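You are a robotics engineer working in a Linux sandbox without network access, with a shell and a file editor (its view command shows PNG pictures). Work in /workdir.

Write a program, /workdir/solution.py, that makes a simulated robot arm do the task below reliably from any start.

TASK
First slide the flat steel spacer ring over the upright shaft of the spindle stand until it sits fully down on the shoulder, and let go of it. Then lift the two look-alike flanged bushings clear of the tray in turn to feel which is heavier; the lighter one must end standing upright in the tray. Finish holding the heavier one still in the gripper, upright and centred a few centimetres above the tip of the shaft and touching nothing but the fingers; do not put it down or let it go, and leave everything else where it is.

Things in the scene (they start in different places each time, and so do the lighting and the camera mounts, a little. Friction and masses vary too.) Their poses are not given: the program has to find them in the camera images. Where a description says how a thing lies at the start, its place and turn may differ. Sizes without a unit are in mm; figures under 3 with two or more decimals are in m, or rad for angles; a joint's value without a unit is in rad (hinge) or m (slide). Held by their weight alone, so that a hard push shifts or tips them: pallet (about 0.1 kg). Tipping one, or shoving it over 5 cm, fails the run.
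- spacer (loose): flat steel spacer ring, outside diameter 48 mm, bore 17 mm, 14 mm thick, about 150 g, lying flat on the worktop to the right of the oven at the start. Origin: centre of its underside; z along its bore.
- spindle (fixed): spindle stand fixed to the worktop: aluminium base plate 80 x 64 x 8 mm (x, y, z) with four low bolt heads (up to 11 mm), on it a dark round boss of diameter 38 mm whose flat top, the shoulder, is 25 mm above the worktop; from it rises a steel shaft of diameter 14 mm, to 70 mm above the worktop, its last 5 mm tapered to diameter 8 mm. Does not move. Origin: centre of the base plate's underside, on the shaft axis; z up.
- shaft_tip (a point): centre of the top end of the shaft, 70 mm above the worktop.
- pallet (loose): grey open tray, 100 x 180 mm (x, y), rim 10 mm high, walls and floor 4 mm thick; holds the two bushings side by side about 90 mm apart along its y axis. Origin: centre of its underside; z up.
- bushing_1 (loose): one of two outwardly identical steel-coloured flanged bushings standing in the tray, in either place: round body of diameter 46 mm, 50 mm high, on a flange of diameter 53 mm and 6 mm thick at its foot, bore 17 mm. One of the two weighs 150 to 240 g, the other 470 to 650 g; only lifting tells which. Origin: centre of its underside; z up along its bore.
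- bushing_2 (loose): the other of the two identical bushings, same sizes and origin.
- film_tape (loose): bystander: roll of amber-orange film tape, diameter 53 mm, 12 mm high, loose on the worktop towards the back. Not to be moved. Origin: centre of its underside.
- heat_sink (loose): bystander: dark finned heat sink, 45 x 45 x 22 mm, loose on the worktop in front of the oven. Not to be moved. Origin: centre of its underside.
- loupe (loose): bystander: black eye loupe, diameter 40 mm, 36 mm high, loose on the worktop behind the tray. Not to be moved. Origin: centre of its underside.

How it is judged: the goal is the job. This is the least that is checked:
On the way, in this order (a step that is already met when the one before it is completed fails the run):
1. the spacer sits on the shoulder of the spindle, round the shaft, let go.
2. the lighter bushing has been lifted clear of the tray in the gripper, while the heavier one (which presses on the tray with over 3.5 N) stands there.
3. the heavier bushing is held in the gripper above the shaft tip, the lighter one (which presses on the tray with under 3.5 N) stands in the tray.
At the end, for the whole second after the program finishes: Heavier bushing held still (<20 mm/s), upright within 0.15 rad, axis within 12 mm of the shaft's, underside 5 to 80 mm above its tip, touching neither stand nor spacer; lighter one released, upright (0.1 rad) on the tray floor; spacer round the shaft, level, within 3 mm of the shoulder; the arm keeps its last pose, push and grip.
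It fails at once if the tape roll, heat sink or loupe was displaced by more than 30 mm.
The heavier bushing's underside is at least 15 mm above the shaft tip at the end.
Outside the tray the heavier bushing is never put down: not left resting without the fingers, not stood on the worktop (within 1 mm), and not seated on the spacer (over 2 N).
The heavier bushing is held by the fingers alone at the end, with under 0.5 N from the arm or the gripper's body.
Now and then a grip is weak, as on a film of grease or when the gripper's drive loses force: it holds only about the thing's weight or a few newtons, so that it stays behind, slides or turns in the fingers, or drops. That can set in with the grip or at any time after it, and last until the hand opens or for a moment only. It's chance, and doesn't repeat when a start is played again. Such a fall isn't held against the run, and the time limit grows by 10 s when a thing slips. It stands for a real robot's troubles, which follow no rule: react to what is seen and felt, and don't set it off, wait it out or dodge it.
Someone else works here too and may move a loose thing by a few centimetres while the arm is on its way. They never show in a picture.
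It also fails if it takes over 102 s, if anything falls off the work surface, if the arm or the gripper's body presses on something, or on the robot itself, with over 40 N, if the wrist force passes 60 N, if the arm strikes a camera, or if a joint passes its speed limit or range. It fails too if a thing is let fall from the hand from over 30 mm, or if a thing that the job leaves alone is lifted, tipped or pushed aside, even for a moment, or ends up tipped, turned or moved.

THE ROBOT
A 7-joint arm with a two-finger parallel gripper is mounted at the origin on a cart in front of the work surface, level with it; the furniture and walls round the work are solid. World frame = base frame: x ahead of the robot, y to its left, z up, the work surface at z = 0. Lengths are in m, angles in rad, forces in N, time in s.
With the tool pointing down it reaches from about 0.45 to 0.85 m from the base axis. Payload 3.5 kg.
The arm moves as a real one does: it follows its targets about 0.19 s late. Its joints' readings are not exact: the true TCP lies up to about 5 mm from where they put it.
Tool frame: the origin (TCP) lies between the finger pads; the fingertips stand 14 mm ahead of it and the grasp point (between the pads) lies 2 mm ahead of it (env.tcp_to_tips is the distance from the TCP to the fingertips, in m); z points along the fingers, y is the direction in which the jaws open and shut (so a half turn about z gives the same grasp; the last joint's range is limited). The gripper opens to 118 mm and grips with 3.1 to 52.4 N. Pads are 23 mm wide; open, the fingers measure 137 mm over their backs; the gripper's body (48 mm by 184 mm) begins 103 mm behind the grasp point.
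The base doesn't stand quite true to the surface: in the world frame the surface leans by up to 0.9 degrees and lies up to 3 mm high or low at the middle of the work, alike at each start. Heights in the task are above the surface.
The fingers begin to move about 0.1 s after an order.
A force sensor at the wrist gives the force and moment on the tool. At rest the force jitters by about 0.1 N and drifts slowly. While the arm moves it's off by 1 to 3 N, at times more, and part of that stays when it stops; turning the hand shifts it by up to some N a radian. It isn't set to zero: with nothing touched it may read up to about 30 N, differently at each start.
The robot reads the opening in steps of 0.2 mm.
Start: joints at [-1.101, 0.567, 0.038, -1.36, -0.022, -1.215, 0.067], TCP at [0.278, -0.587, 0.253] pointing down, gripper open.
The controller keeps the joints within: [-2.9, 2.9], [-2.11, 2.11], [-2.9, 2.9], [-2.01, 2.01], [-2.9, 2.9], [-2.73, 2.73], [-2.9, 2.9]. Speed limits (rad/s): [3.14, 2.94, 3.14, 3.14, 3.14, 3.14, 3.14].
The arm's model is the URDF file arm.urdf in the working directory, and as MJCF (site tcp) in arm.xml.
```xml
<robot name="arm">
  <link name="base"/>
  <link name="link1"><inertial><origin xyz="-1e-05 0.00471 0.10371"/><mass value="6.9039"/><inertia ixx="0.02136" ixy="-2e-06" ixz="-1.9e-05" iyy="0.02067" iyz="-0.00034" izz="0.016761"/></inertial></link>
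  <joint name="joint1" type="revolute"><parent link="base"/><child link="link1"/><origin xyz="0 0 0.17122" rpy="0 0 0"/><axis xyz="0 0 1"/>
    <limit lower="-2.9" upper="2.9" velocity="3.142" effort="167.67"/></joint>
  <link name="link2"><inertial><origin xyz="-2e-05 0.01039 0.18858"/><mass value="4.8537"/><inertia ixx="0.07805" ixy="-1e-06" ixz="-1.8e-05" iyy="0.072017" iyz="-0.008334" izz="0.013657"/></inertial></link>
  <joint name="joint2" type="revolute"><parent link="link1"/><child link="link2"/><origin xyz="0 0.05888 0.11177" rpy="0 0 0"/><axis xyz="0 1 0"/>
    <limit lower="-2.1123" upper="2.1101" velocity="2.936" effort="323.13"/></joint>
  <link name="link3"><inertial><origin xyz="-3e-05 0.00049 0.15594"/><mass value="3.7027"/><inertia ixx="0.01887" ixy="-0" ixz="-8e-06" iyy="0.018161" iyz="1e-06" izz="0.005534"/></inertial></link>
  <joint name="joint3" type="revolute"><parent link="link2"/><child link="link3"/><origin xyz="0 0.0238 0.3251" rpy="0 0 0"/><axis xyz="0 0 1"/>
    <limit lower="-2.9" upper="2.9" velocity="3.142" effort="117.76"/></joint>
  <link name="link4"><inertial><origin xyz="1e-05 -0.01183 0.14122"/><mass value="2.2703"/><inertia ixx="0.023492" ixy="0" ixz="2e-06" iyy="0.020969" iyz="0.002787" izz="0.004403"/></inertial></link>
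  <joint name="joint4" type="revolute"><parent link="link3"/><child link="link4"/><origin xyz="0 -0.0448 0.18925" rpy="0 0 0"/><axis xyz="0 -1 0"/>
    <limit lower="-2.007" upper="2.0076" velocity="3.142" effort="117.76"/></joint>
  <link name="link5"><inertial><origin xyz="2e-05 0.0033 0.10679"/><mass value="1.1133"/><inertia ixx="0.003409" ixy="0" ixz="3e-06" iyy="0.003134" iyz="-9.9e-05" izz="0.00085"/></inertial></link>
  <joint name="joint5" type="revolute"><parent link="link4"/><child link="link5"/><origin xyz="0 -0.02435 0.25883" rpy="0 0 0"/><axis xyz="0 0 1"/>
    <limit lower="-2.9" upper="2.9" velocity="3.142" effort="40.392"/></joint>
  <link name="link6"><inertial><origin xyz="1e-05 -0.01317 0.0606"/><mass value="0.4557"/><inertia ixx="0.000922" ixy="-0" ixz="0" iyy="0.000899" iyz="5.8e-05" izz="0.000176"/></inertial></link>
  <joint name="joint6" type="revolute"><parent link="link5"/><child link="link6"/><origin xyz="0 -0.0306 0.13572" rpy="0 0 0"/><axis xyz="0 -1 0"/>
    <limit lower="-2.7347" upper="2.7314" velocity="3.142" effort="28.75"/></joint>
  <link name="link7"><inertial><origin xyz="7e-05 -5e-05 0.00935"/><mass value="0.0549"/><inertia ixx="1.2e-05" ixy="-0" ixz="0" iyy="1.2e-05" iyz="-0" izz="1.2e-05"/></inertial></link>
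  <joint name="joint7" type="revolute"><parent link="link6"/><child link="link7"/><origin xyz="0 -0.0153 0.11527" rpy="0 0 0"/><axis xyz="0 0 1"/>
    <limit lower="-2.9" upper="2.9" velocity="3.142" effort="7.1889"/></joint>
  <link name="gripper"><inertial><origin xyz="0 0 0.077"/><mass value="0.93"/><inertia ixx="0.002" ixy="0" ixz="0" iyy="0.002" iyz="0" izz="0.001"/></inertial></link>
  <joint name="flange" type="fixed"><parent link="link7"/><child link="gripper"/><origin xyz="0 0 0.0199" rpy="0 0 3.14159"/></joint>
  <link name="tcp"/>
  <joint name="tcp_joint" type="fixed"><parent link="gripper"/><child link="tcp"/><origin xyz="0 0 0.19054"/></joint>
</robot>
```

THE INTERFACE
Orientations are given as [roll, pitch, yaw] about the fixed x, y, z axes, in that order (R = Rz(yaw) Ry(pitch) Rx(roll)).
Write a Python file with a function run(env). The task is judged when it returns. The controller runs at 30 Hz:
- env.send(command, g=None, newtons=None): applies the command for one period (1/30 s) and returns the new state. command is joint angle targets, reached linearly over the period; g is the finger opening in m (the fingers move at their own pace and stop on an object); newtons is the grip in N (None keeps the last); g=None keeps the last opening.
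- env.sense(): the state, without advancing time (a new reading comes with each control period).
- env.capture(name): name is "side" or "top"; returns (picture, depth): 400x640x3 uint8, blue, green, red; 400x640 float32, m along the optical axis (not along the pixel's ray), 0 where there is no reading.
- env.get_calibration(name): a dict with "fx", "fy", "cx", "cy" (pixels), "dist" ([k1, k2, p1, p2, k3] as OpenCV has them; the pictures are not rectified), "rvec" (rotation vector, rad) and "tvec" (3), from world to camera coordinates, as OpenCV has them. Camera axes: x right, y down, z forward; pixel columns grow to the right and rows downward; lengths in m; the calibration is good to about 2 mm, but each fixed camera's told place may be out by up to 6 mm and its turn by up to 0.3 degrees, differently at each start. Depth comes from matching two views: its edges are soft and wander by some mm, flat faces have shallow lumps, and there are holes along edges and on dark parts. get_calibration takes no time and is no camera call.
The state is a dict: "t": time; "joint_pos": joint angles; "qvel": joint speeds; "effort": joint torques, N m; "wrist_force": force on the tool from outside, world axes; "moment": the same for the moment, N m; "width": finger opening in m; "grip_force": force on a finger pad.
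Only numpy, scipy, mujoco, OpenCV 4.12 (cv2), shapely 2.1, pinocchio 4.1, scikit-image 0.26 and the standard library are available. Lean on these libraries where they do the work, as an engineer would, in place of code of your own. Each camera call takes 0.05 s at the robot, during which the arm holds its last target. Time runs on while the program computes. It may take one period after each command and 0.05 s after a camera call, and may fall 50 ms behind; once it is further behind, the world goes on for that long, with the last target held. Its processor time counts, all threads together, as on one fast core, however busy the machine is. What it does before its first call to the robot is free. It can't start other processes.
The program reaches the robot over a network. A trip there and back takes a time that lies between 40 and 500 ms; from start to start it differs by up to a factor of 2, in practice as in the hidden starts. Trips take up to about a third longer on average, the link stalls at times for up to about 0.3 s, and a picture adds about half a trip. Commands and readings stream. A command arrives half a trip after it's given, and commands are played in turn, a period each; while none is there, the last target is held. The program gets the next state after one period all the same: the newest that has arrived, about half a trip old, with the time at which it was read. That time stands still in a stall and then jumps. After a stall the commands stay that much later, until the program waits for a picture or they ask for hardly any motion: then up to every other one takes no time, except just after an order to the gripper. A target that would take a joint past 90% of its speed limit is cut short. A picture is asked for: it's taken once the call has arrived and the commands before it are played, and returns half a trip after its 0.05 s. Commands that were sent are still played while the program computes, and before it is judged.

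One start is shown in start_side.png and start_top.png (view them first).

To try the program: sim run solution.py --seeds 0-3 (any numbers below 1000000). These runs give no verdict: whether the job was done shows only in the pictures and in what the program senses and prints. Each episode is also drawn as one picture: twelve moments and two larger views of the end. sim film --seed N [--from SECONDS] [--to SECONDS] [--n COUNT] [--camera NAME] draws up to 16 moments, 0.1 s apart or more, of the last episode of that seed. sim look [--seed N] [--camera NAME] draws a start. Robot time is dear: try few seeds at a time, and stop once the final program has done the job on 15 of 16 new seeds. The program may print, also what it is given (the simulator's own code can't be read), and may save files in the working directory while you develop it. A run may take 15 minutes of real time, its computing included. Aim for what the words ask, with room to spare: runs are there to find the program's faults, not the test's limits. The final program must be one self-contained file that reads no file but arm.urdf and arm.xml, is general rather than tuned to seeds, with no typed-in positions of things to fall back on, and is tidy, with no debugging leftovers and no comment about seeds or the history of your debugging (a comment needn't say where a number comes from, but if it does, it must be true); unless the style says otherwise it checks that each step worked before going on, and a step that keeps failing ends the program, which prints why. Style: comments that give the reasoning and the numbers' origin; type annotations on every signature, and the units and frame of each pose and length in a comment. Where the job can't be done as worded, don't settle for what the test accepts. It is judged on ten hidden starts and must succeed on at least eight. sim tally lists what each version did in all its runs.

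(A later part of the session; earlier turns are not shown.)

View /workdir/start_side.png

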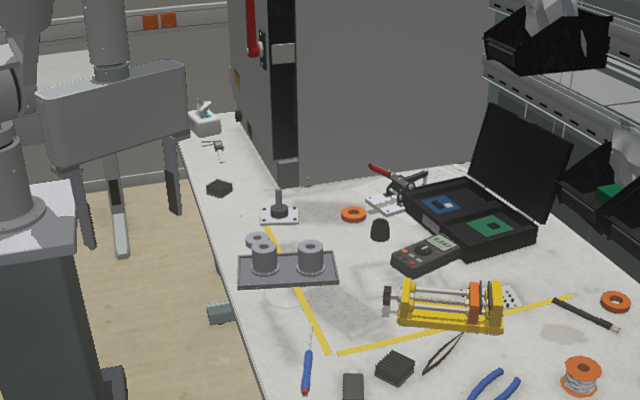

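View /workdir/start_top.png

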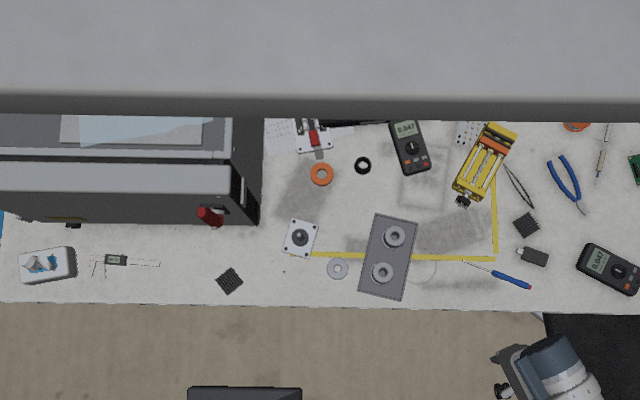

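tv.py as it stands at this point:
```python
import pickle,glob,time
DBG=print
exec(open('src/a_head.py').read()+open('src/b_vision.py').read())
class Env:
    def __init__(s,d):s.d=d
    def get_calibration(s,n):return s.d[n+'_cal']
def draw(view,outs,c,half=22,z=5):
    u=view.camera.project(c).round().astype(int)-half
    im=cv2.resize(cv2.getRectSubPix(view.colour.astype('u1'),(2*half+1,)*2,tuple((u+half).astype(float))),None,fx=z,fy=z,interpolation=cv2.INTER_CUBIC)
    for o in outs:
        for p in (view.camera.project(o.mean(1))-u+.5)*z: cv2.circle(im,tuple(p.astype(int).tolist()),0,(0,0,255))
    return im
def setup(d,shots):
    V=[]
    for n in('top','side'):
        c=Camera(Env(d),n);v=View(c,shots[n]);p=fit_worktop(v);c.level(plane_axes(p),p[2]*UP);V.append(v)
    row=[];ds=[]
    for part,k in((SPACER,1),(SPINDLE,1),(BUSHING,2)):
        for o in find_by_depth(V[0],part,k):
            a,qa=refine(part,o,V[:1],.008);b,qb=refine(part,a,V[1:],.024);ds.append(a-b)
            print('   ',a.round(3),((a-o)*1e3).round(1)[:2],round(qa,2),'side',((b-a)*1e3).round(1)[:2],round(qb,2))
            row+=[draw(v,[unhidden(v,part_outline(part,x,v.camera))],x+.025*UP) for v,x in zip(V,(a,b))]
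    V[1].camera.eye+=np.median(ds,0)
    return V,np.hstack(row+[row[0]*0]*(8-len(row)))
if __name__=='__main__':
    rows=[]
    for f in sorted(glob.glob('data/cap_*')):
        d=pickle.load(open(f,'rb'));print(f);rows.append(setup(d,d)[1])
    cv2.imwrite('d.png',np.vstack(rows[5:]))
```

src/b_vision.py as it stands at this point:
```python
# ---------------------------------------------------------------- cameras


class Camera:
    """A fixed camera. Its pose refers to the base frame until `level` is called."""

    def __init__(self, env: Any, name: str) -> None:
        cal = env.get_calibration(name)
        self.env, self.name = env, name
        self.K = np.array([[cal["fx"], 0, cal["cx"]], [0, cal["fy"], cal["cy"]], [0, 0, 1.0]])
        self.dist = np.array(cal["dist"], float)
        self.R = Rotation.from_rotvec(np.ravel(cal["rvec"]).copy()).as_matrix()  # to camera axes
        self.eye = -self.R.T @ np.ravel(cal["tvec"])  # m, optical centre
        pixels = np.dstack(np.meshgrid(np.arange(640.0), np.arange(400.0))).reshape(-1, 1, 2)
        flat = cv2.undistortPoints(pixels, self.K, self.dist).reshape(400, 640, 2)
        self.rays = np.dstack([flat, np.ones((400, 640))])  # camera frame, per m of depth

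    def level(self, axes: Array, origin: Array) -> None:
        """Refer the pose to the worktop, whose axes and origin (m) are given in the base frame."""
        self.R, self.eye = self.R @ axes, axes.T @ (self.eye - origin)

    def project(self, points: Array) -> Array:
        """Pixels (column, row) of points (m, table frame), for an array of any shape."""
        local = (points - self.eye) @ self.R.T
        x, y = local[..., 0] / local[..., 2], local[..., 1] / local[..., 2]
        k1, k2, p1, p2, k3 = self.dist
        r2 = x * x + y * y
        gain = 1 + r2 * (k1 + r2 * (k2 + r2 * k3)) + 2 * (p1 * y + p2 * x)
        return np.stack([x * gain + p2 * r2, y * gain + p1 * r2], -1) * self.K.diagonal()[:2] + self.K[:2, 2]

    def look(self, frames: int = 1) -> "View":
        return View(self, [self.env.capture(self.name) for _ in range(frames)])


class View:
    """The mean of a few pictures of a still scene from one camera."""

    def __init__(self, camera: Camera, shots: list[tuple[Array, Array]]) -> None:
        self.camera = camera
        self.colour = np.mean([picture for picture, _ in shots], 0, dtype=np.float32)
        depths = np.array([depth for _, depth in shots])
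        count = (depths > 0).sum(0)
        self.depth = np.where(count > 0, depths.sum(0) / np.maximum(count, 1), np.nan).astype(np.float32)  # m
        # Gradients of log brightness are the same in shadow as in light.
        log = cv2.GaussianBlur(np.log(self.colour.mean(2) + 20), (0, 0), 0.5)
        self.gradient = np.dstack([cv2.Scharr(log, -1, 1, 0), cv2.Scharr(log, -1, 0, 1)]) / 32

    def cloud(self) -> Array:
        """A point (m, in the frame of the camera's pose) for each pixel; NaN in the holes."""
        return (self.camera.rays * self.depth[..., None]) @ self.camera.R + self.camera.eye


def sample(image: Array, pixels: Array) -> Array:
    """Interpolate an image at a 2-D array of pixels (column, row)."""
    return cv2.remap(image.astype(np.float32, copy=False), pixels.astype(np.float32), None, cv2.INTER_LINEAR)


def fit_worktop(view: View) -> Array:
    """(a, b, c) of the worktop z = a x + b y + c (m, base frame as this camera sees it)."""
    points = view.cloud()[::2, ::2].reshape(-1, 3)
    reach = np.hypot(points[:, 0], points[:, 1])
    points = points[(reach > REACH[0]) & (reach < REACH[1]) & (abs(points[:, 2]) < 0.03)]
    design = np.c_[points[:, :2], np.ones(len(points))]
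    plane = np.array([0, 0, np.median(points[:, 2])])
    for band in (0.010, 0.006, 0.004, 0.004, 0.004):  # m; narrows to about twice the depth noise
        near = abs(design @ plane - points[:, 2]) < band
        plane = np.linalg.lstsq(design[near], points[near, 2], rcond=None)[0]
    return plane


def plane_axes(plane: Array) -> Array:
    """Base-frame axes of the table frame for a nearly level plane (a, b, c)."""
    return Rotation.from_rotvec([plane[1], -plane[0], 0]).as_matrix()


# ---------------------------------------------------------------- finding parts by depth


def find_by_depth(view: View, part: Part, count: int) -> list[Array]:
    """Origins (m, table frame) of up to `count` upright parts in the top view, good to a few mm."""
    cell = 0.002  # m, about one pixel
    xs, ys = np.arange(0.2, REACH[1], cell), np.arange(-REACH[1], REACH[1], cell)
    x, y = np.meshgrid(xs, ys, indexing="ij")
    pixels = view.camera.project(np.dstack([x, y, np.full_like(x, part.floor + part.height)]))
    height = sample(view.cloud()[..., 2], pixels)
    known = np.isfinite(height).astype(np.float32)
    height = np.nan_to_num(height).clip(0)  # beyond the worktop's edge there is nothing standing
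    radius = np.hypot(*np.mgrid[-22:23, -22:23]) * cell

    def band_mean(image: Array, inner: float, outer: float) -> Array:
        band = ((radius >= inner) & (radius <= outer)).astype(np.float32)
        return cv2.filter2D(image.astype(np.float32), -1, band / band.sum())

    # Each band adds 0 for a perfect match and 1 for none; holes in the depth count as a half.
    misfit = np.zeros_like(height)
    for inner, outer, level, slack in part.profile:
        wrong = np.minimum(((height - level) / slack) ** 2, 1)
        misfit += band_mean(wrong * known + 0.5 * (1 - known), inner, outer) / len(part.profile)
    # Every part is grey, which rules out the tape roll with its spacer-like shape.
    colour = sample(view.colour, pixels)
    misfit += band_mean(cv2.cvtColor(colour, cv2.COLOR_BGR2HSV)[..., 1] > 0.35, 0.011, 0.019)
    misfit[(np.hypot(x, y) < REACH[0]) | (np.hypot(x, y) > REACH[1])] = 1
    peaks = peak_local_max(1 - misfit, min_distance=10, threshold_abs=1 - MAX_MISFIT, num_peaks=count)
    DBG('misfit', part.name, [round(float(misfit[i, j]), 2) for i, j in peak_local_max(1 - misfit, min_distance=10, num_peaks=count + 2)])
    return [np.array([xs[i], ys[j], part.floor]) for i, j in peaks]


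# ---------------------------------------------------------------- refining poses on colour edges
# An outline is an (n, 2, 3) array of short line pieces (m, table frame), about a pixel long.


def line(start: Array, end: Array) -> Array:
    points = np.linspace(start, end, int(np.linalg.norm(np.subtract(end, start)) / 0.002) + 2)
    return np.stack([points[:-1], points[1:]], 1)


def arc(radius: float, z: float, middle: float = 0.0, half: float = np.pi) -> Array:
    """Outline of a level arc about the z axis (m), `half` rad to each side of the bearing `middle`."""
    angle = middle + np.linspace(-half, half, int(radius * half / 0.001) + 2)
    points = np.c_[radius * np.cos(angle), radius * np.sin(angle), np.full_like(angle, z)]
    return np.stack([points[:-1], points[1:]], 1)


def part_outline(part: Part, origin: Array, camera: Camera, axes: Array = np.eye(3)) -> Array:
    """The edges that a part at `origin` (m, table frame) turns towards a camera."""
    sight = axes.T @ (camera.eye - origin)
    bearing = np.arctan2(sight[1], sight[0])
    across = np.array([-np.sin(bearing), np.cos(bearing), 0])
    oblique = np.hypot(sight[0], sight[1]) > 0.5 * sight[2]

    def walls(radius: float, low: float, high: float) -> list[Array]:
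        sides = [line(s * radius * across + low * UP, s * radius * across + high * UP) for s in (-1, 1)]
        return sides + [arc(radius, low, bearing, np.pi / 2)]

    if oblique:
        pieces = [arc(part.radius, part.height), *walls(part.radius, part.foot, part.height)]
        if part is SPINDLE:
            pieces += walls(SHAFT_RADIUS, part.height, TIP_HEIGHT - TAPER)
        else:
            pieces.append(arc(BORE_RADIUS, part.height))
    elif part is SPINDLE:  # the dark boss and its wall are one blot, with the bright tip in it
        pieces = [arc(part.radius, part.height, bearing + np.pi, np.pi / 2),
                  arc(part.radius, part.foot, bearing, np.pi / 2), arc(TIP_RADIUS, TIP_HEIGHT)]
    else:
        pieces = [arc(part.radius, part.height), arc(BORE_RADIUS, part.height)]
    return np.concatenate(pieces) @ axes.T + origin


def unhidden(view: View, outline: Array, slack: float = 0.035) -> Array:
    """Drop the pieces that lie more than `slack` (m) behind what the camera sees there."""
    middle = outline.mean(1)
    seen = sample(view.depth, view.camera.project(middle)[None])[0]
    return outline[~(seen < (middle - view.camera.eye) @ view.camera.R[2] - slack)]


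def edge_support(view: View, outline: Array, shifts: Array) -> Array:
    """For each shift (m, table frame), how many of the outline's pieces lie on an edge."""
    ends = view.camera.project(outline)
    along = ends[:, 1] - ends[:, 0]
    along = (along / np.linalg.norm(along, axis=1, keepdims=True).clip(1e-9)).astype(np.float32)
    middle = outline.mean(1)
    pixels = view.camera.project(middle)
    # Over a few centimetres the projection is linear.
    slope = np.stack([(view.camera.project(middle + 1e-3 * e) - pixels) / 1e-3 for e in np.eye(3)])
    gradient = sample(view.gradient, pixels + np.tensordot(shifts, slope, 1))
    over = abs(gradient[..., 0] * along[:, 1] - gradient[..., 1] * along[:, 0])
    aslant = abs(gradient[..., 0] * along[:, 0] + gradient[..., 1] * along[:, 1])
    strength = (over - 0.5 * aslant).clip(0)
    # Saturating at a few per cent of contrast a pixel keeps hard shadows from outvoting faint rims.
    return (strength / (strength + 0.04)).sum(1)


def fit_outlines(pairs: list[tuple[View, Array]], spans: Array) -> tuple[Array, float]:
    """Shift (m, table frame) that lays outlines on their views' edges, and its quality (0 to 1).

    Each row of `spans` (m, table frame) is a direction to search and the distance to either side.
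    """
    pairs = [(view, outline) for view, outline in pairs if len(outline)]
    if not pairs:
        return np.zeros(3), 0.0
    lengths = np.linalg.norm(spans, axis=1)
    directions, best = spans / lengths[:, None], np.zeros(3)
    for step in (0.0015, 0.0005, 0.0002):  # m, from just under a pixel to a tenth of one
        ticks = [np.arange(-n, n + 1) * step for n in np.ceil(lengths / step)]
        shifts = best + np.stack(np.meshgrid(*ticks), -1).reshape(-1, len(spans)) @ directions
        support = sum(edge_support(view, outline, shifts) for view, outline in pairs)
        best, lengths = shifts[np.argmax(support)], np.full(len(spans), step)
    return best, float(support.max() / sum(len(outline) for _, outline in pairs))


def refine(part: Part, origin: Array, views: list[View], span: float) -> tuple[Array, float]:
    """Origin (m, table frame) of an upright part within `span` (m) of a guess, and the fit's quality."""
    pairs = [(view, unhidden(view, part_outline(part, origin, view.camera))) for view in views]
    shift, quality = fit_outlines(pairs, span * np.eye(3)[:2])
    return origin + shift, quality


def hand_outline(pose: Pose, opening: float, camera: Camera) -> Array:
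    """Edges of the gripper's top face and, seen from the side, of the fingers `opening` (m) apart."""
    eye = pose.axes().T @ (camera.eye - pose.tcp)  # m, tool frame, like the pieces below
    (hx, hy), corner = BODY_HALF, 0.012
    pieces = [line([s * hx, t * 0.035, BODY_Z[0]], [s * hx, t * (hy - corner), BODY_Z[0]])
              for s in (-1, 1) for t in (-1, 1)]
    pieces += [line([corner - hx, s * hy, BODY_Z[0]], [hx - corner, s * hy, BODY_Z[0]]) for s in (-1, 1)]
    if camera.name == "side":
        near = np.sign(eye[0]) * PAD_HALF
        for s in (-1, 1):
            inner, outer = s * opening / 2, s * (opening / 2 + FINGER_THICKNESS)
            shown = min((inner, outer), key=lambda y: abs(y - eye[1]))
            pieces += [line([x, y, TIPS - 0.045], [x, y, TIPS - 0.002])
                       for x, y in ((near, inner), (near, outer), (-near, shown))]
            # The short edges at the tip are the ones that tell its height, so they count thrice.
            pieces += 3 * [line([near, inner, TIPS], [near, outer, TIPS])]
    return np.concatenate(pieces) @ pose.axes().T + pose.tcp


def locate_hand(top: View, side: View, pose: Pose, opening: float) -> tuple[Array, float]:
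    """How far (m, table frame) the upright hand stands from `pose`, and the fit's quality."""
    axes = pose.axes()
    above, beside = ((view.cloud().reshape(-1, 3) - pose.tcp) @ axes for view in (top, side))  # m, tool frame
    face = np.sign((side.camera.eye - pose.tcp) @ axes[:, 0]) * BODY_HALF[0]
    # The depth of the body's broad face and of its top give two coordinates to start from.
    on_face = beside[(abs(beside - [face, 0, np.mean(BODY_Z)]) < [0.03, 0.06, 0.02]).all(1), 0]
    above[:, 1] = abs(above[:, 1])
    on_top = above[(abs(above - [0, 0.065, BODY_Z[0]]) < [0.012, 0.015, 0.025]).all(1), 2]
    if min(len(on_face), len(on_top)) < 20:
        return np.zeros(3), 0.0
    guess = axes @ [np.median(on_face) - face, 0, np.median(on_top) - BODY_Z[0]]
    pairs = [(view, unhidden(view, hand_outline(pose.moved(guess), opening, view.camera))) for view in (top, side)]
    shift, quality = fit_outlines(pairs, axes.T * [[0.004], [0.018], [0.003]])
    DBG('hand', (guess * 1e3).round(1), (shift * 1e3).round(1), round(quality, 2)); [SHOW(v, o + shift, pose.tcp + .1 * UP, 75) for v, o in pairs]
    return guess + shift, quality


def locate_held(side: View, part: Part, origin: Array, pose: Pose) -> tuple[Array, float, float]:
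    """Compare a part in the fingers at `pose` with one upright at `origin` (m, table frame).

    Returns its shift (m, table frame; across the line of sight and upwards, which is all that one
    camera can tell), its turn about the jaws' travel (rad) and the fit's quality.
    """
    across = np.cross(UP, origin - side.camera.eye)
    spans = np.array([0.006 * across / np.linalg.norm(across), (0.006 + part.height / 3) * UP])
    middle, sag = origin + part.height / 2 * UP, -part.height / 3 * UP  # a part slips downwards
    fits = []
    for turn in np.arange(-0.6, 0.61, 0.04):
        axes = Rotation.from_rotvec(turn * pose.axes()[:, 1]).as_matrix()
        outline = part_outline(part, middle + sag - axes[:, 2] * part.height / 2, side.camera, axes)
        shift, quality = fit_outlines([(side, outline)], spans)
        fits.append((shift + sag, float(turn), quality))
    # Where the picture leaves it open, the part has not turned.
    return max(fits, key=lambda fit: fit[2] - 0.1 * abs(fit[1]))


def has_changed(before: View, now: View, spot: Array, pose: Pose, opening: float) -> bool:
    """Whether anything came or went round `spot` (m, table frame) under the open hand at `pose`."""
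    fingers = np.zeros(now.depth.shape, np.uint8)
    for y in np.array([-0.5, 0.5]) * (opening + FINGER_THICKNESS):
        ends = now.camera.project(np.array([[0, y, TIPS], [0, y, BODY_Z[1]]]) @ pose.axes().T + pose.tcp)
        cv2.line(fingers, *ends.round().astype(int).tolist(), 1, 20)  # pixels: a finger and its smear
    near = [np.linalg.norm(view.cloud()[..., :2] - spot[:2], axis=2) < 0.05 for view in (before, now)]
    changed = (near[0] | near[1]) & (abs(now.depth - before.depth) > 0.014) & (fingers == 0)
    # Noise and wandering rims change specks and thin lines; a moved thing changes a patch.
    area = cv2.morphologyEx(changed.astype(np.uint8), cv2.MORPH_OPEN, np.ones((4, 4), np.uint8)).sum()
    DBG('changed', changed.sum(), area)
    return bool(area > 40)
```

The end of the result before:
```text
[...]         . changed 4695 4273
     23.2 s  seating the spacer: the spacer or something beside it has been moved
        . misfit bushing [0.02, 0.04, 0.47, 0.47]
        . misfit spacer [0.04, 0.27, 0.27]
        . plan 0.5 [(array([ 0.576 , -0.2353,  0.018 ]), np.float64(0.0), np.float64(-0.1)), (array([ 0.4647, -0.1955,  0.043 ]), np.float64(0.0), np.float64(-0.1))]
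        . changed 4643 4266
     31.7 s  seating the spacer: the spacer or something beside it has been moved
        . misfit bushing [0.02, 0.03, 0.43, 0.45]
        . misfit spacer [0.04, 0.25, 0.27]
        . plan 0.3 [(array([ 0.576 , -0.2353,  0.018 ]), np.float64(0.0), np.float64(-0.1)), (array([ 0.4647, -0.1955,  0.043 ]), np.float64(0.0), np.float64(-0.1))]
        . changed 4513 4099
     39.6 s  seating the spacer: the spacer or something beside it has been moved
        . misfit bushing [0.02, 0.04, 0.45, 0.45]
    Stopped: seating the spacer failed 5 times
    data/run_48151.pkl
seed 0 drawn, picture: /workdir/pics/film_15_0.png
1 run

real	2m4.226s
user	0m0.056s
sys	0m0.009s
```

```bash
cd /workdir; python - <<'E'
s=open('src/b_vision.py').read()
s=s.replace('''    near = [np.linalg.norm(view.cloud()[..., :2] - spot[:2], axis=2) < 0.05 for view in (before, now)]
''','''    near = [(np.linalg.norm(cloud[..., :2] - spot[:2], axis=2) < 0.05) & (cloud[..., 2] < pose.tcp[2] - TIPS)
            for cloud in (before.cloud(), now.cloud())]
''')
open('src/b_vision.py','w').write(s)
E
cat > tv3.py <<'E'
from tv import *
E=pickle.load(open('data/run_48151.pkl','rb'));C=E['caps']
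V,_=setup(E,dict(top=[c[2] for c in C[:2]],side=[c[2] for c in C[2:4]]))
o=np.array([.576,-.2353,0]);s=np.array([.4647,-.1955,0])-V[1].camera.eye
for k in(6,11,16,21):
    v=View(V[1].camera,[C[k][2]]);has_changed(V[1],v,o,Pose(o+.049*UP,np.arctan2(s[1],s[0])-1.5*np.pi,-.1),.066)
d=cv2.applyColorMap(np.nan_to_num((v.depth-V[1].depth)/.03*128+128).clip(0,255).astype('u1'),cv2.COLORMAP_TURBO)
cv2.imwrite('d.png',cv2.resize(np.hstack([x[150:300,190:350] for x in(v.colour.astype('u1'),d)]),None,fx=5,fy=5,interpolation=0))
E
python tv3.py | grep changed;  cat src/*.py > dev.py
```

View /workdir/d.png

```text
changed 0 0
changed 0 0
changed 0 0
changed 0 0
```

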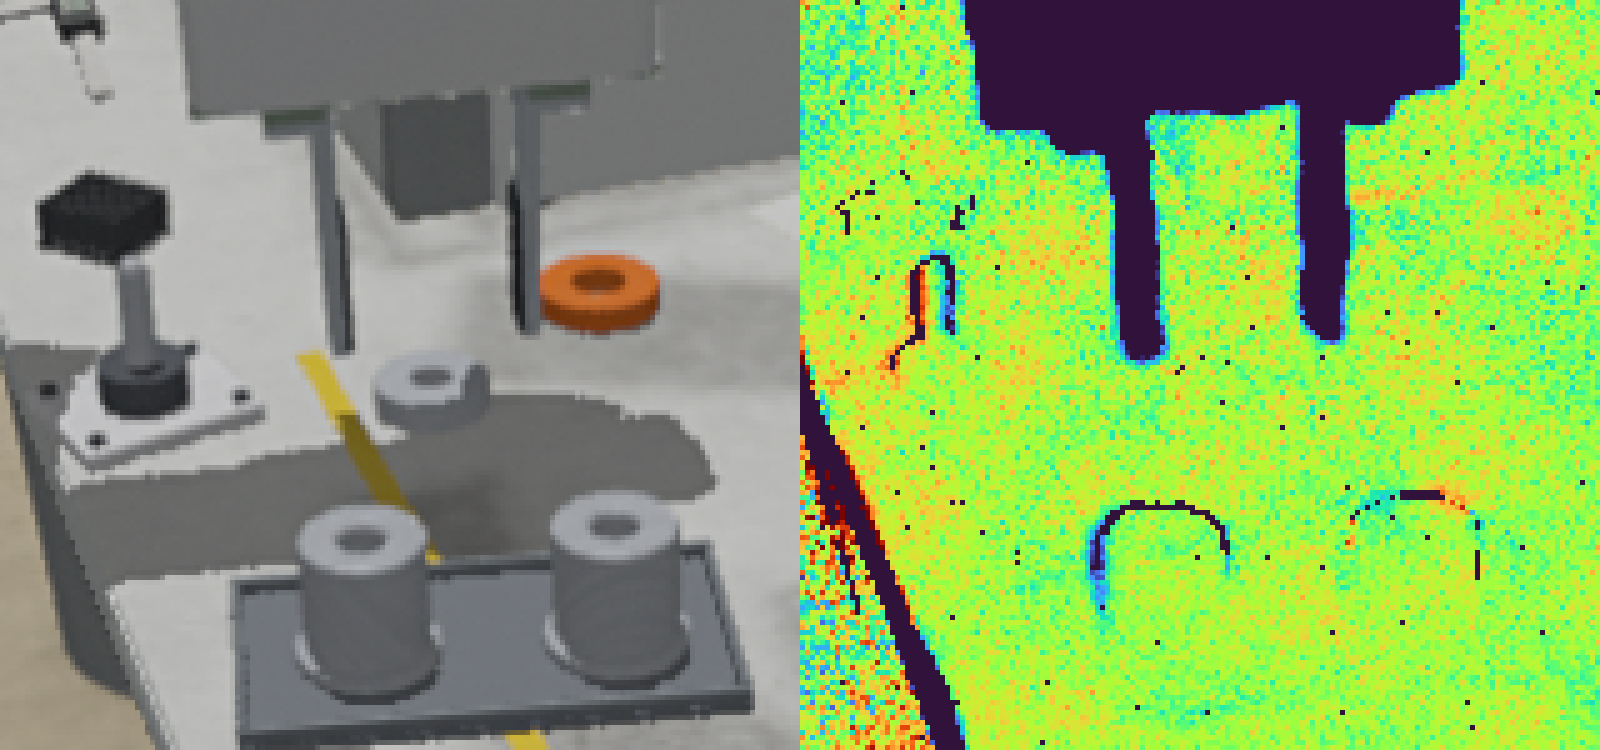

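```bash
cd /workdir; sed -i 's/before.depth) > 0.014/before.depth) > 0.010/' src/b_vision.py; cat src/*.py > dev.py; sim run dev.py --seeds 0-3 | grep -v misfit | sed 's/np.float64//g; s/array//g'
```

```text
seed 0: stopped at 102.01 s: out of time (102.01 s, 1.88 s of it while the program computed)
  peaks (forces smoothed over 0.04 s; joint_speed as a share of its limit): {'wrist_N': 7.93, 'joint_speed': 0.45}
  printed:
        . hand [-0.1 -0.5  1.3] [ 3.9 -0.7  0.2] 0.78
      4.4 s  the cameras see the hand [ 3.8 -1.2  1.5] mm from its readings
        . plan 0.3 [(([ 0.576 , -0.2353,  0.018 ]), (0.0), (-0.1)), (([ 0.4647, -0.1955,  0.043 ]), (0.0), (-0.1))]
        . changed 11 0
        . held 12.775 [ 0.5 -0.1  1.1] 0.08 0.66
        . contact 15.0167 [ 464.4 -195.8   84.4] [-2.035 -3.62   3.577 -0.795  0.409  0.009]
        . thread [ 0.2 -0.4 -6.6] underside 67.4
     21.1 s  seating the spacer: the spacer would not go down the shaft
        . plan 0.3 [(([ 0.577 , -0.2355,  0.018 ]), (0.0), (-0.1)), (([ 0.4647, -0.1955,  0.043 ]), (0.0), (-0.1))]
        . changed 54 0
        . held 34.8833 [ 0.5 -0.1  1.3] 0.08 0.66
        . contact 36.9833 [ 464.4 -195.9   84.9] [-1.427 -3.514  3.708 -0.789  0.398  0.011]
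        . thread [ 0.2 -0.5 -5.8] underside 68.2
     42.9 s  seating the spacer: the spacer would not go down the shaft
        . plan 0.75 [(([ 0.5783, -0.2352,  0.018 ]), (0.4), (-0.1)), (([ 0.4647, -0.1955,  0.043 ]), (0.0), (-0.1))]
        . changed 12 0
        . held 56.375 [ 0.3 -0.1  1.5] 0.08 0.68
        . contact 58.6417 [ 464.4 -195.8   83.1] [-1.327 -2.961  3.254 -0.671  0.299  0.007]
        . thread [ 0.  -0.4 -7.5] underside 66.5
     64.7 s  seating the spacer: the spacer would not go down the shaft
        . plan 0.3 [(([ 0.5782, -0.2353,  0.018 ]), (0.0), (-0.1)), (([ 0.4647, -0.1955,  0.043 ]), (0.0), (-0.1))]
        . changed 10 0
        . held 78.0917 [ 0.5 -0.1  1.3] 0.08 0.66
        . contact 80.5583 [ 464.3 -195.8   85.1] [-1.435 -3.358  3.038 -0.673  0.34   0.008]
        . thread [ 0.1 -0.4 -5.6] underside 68.4
     86.6 s  seating the spacer: the spacer would not go down the shaft
        . plan 0.3 [(([ 0.5793, -0.2352,  0.018 ]), (0.0), (-0.1)), (([ 0.4647, -0.1955,  0.043 ]), (0.0), (-0.1))]
        . changed 10 0
        . held 99.9083 [ 0.5 -0.1  1.3] 0.08 0.66
seed 1: stopped at 102.01 s: out of time (102.01 s, 2.58 s of it while the program computed)
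  peaks (forces smoothed over 0.04 s; joint_speed as a share of its limit): {'wrist_N': 6.28, 'joint_speed': 0.46}
  printed:
        . hand [2.3 6.8 0.4] [-6.5 -1.1  2. ] 0.66
      5.3 s  the cameras see the hand [-4.2  5.6  2.4] mm from its readings
        . plan 0.9 [(([ 0.5703, -0.1912,  0.018 ]), (0.0), (-0.3)), (([ 0.6812, -0.1603,  0.043 ]), (0.0), (-0.3))]
        . changed 9 0
        . held 14.2917 [-0.5  0.2  2. ] 0.4 0.62
     21.1 s  seating the spacer: the spacer slid -2 mm and turned 0.40 rad in the fingers
        . plan 1.02 [(([ 0.5705, -0.1898,  0.018 ]), (0.0), (-0.3)), (([ 0.6812, -0.1603,  0.043 ]), (0.0), (-0.3))]
        . changed 40 0
        . held 35.975 [0.  0.  2.6] 0.44 0.62
     43.0 s  seating the spacer: the spacer slid -3 mm and turned 0.44 rad in the fingers
        . plan 1.31 [(([ 0.5703, -0.1898,  0.018 ]), (0.0), (-0.3)), (([ 0.6812, -0.1603,  0.043 ]), (-0.2), (-0.3))]
        . changed 43 0
        . held 57.8917 [ 1.9 -0.7  2.8] 0.16 0.57
     64.1 s  seating the spacer: the spacer slid -3 mm and turned 0.16 rad in the fingers
        . plan 0.9 [(([ 0.57  , -0.1907,  0.018 ]), (0.0), (-0.3)), (([ 0.6812, -0.1603,  0.043 ]), (0.0), (-0.3))]
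        . changed 49 0
        . held 79.0167 [-0.7  0.2  2.5] 0.44 0.61
     86.1 s  seating the spacer: the spacer slid -3 mm and turned 0.44 rad in the fingers
        . plan 1.01 [(([ 0.5698, -0.1912,  0.018 ]), (0.0), (-0.3)), (([ 0.6812, -0.1603,  0.043 ]), (0.0), (-0.3))]
        . changed 12 0
        . held 100.9833 [-0.7  0.2  2.5] 0.44 0.6
seed 2: ran (54.07 s, 1.5 s of it while the program computed)
  peaks (forces smoothed over 0.04 s; joint_speed as a share of its limit): {'wrist_N': 19.47, 'joint_speed': 0.45}; upsets: ['spacer was moved 19 mm at 3.0 s']
  printed:
        . hand [0.4 2.2 6.4] [ 4.7 -2.1  1.2] 0.55
      4.3 s  the cameras see the hand [5.1 0.1 7.6] mm from its readings
        . plan 0.9 [(([ 0.6025, -0.1492,  0.018 ]), (0.0), (-0.3)), (([ 0.506 , -0.1615,  0.043 ]), (0.0), (-0.3))]
        . changed 284 150
      7.5 s  seating the spacer: the spacer or something beside it has been moved
        . plan 0.9 [(([ 0.62  , -0.1588,  0.018 ]), (0.0), (-0.3)), (([ 0.506 , -0.1615,  0.043 ]), (0.0), (-0.3))]
        . changed 21 0
        . held 22.175 [ 0.5 -0.1  0.1] 0.0 0.69
        . contact 27.3417 [ 505.5 -161.5   45.8] [-0.563 -0.321  3.782  0.17   0.014  0.027]
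        . thread [ -0.   -0.1 -47.8] underside 26.2
        . seated [ 0.   0.  -0.2] 0.0 0.61
     29.4 s  the spacer sits on the shoulder
        . plan 0.5 [(([ 0.5803, -0.3612,  0.032 ]), (0.0), (-0.1)), (([ 0.506 , -0.1615,  0.133 ]), (-0.2), (-0.1))]
        . changed 42 0
        . held 37.9667 [-0.8  0.2 -0.4] 0.0 0.66
     38.0 s  the bushing at [ 0.58  -0.361] m weighs 2.1 N
        . plan 0.5 [(([ 0.4935, -0.3407,  0.032 ]), (0.0), (-0.1)), (([ 0.506 , -0.1615,  0.133 ]), (-0.2), (-0.1))]
        . changed 24 0
        . held 49.3083 [-1.5  0.3  0.1] 0.0 0.68
     49.3 s  the bushing at [ 0.494 -0.341] m weighs 6.3 N
        . held 52.4083 [ 0.3 -0.1  0.1] 0.0 0.68
     52.4 s  holding the heavier bushing 35 mm above the shaft tip
    data/run_55474.pkl
seed 3: stopped at 110.05 s: the program stopped with an error, or used up its computing time (110.05 s, 2.56 s of it while the program computed)
  peaks (forces smoothed over 0.04 s; joint_speed as a share of its limit): {'wrist_N': 19.98, 'joint_speed': 0.49}; upsets: ['spacer was moved 25 mm at 2.8 s']
  printed:
    Traceback (most recent call last):
      File "/workdir/dev.py", line 859, in run
        pickle.dump(dict(log=e.log, caps=e.caps, ims=_ims, top_cal=env.get_calibration('top'), side_cal=env.get_calibration('side')), open(f, 'wb'))
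        ~~~~~~~~~~~^^^^^^^^^^^^^^^^^^^^^^^^^^^^^^^^^^^^^^^^^^^^^^^^^^^^^^^^^^^^^^^^^^^^^^^^^^^^^^^^^^^^^^^^^^^^^^^^^^^^^^^^^^^^^^^^^^^^^^^^^^^^^^^^^
    OSError: [Errno 27] File too large
        . hand [-0.6 -2.1  1.5] [ 0.9 -3.6  1.5] 0.78
      4.7 s  the cameras see the hand [ 0.2 -5.7  3. ] mm from its readings
        . plan 1.2 [(([ 0.5287, -0.1223,  0.018 ]), (0.0), (-0.4)), (([ 0.589 , -0.2078,  0.043 ]), (0.0), (-0.4))]
        . changed 247 110
      8.3 s  seating the spacer: the spacer or something beside it has been moved
        . plan 1.94 [(([ 0.516 , -0.1012,  0.018 ]), (0.0), (-0.4)), (([ 0.589 , -0.2078,  0.043 ]), (0.0), (-0.4))]
        . changed 28 0
     21.2 s  seating the spacer: the spacer slipped out of the fingers
        . plan 1.8 [(([ 0.5165, -0.1043,  0.018 ]), (0.0), (-0.4)), (([ 0.589 , -0.2078,  0.043 ]), (0.0), (-0.4))]
        . changed 48 0
        . held 35.9083 [-0.3  0.1  0.8] -0.04 0.78
        . contact 41.1 [ 587.8 -206.9   44.3] [-0.659 -0.119  3.779  0.238  0.047  0.04 ]
        . thread [ -1.5   1.  -49.2] underside 24.8
        . seated [  5.5  -1.6 -10.7] 0.52 0.7
     43.6 s  the spacer sits on the shoulder
        . plan 0.6 [(([ 0.5503, -0.4238,  0.032 ]), (0.0), (-0.2)), (([ 0.589 , -0.2078,  0.133 ]), (0.0), (-0.2))]
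        . changed 65 0
        . held 51.9667 [ 2.1 -0.7  3.3] 0.44 0.57
     56.3 s  fetching the heavier bushing: the bushing slid -3 mm and turned 0.44 rad in the fingers
        . plan 0.6 [(([ 0.552 , -0.4235,  0.032 ]), (0.0), (-0.2)), (([ 0.589 , -0.2078,  0.133 ]), (0.0), (-0.2))]
        . changed 49 0
        . held 68.6333 [-1.4  0.4  3.4] 0.52 0.56
        . contact 71.7 [ 552.2 -423.5   38.2] [-0.217  0.118  3.3    0.135 -0.004  0.008]
     72.6 s  fetching the heavier bushing: the bushing slid -3 mm and turned 0.52 rad in the fingers
        . plan 0.6 [(([ 0.5535, -0.4238,  0.032 ]), (0.0), (-0.2)), (([ 0.589 , -0.2078,  0.133 ]), (0.0), (-0.2))]
        . changed 69 0
     83.5 s  fetching the heavier bushing: the jaws closed to 43.7 mm, which is not the bushing's size
        . plan 0.6 [(([ 0.555, -0.424,  0.032]), (0.0), (-0.2)), (([ 0.589 , -0.2078,  0.133 ]), (0.0), (-0.2))]
        . changed 45 0
     95.0 s  fetching the heavier bushing: the jaws closed to 43.7 mm, which is not the bushing's size
        . plan 0.73 [(([ 0.5564, -0.4246,  0.032 ]), (0.0), (-0.2)), (([ 0.589 , -0.2078,  0.133 ]), (0.0), (-0.2))]
        . changed 16 0
    106.1 s  fetching the heavier bushing: the jaws closed to 43.7 mm, which is not the bushing's size
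    Stopped: fetching the heavier bushing failed 5 times
    data/run_69786.pkl
seed 0 drawn, picture: /workdir/pics/film_19_0.png
seed 1 drawn, picture: /workdir/pics/film_19_1.png
seed 2 drawn, picture: /workdir/pics/film_19_2.png
seed 3 drawn, picture: /workdir/pics/film_19_3.png
4 run
```

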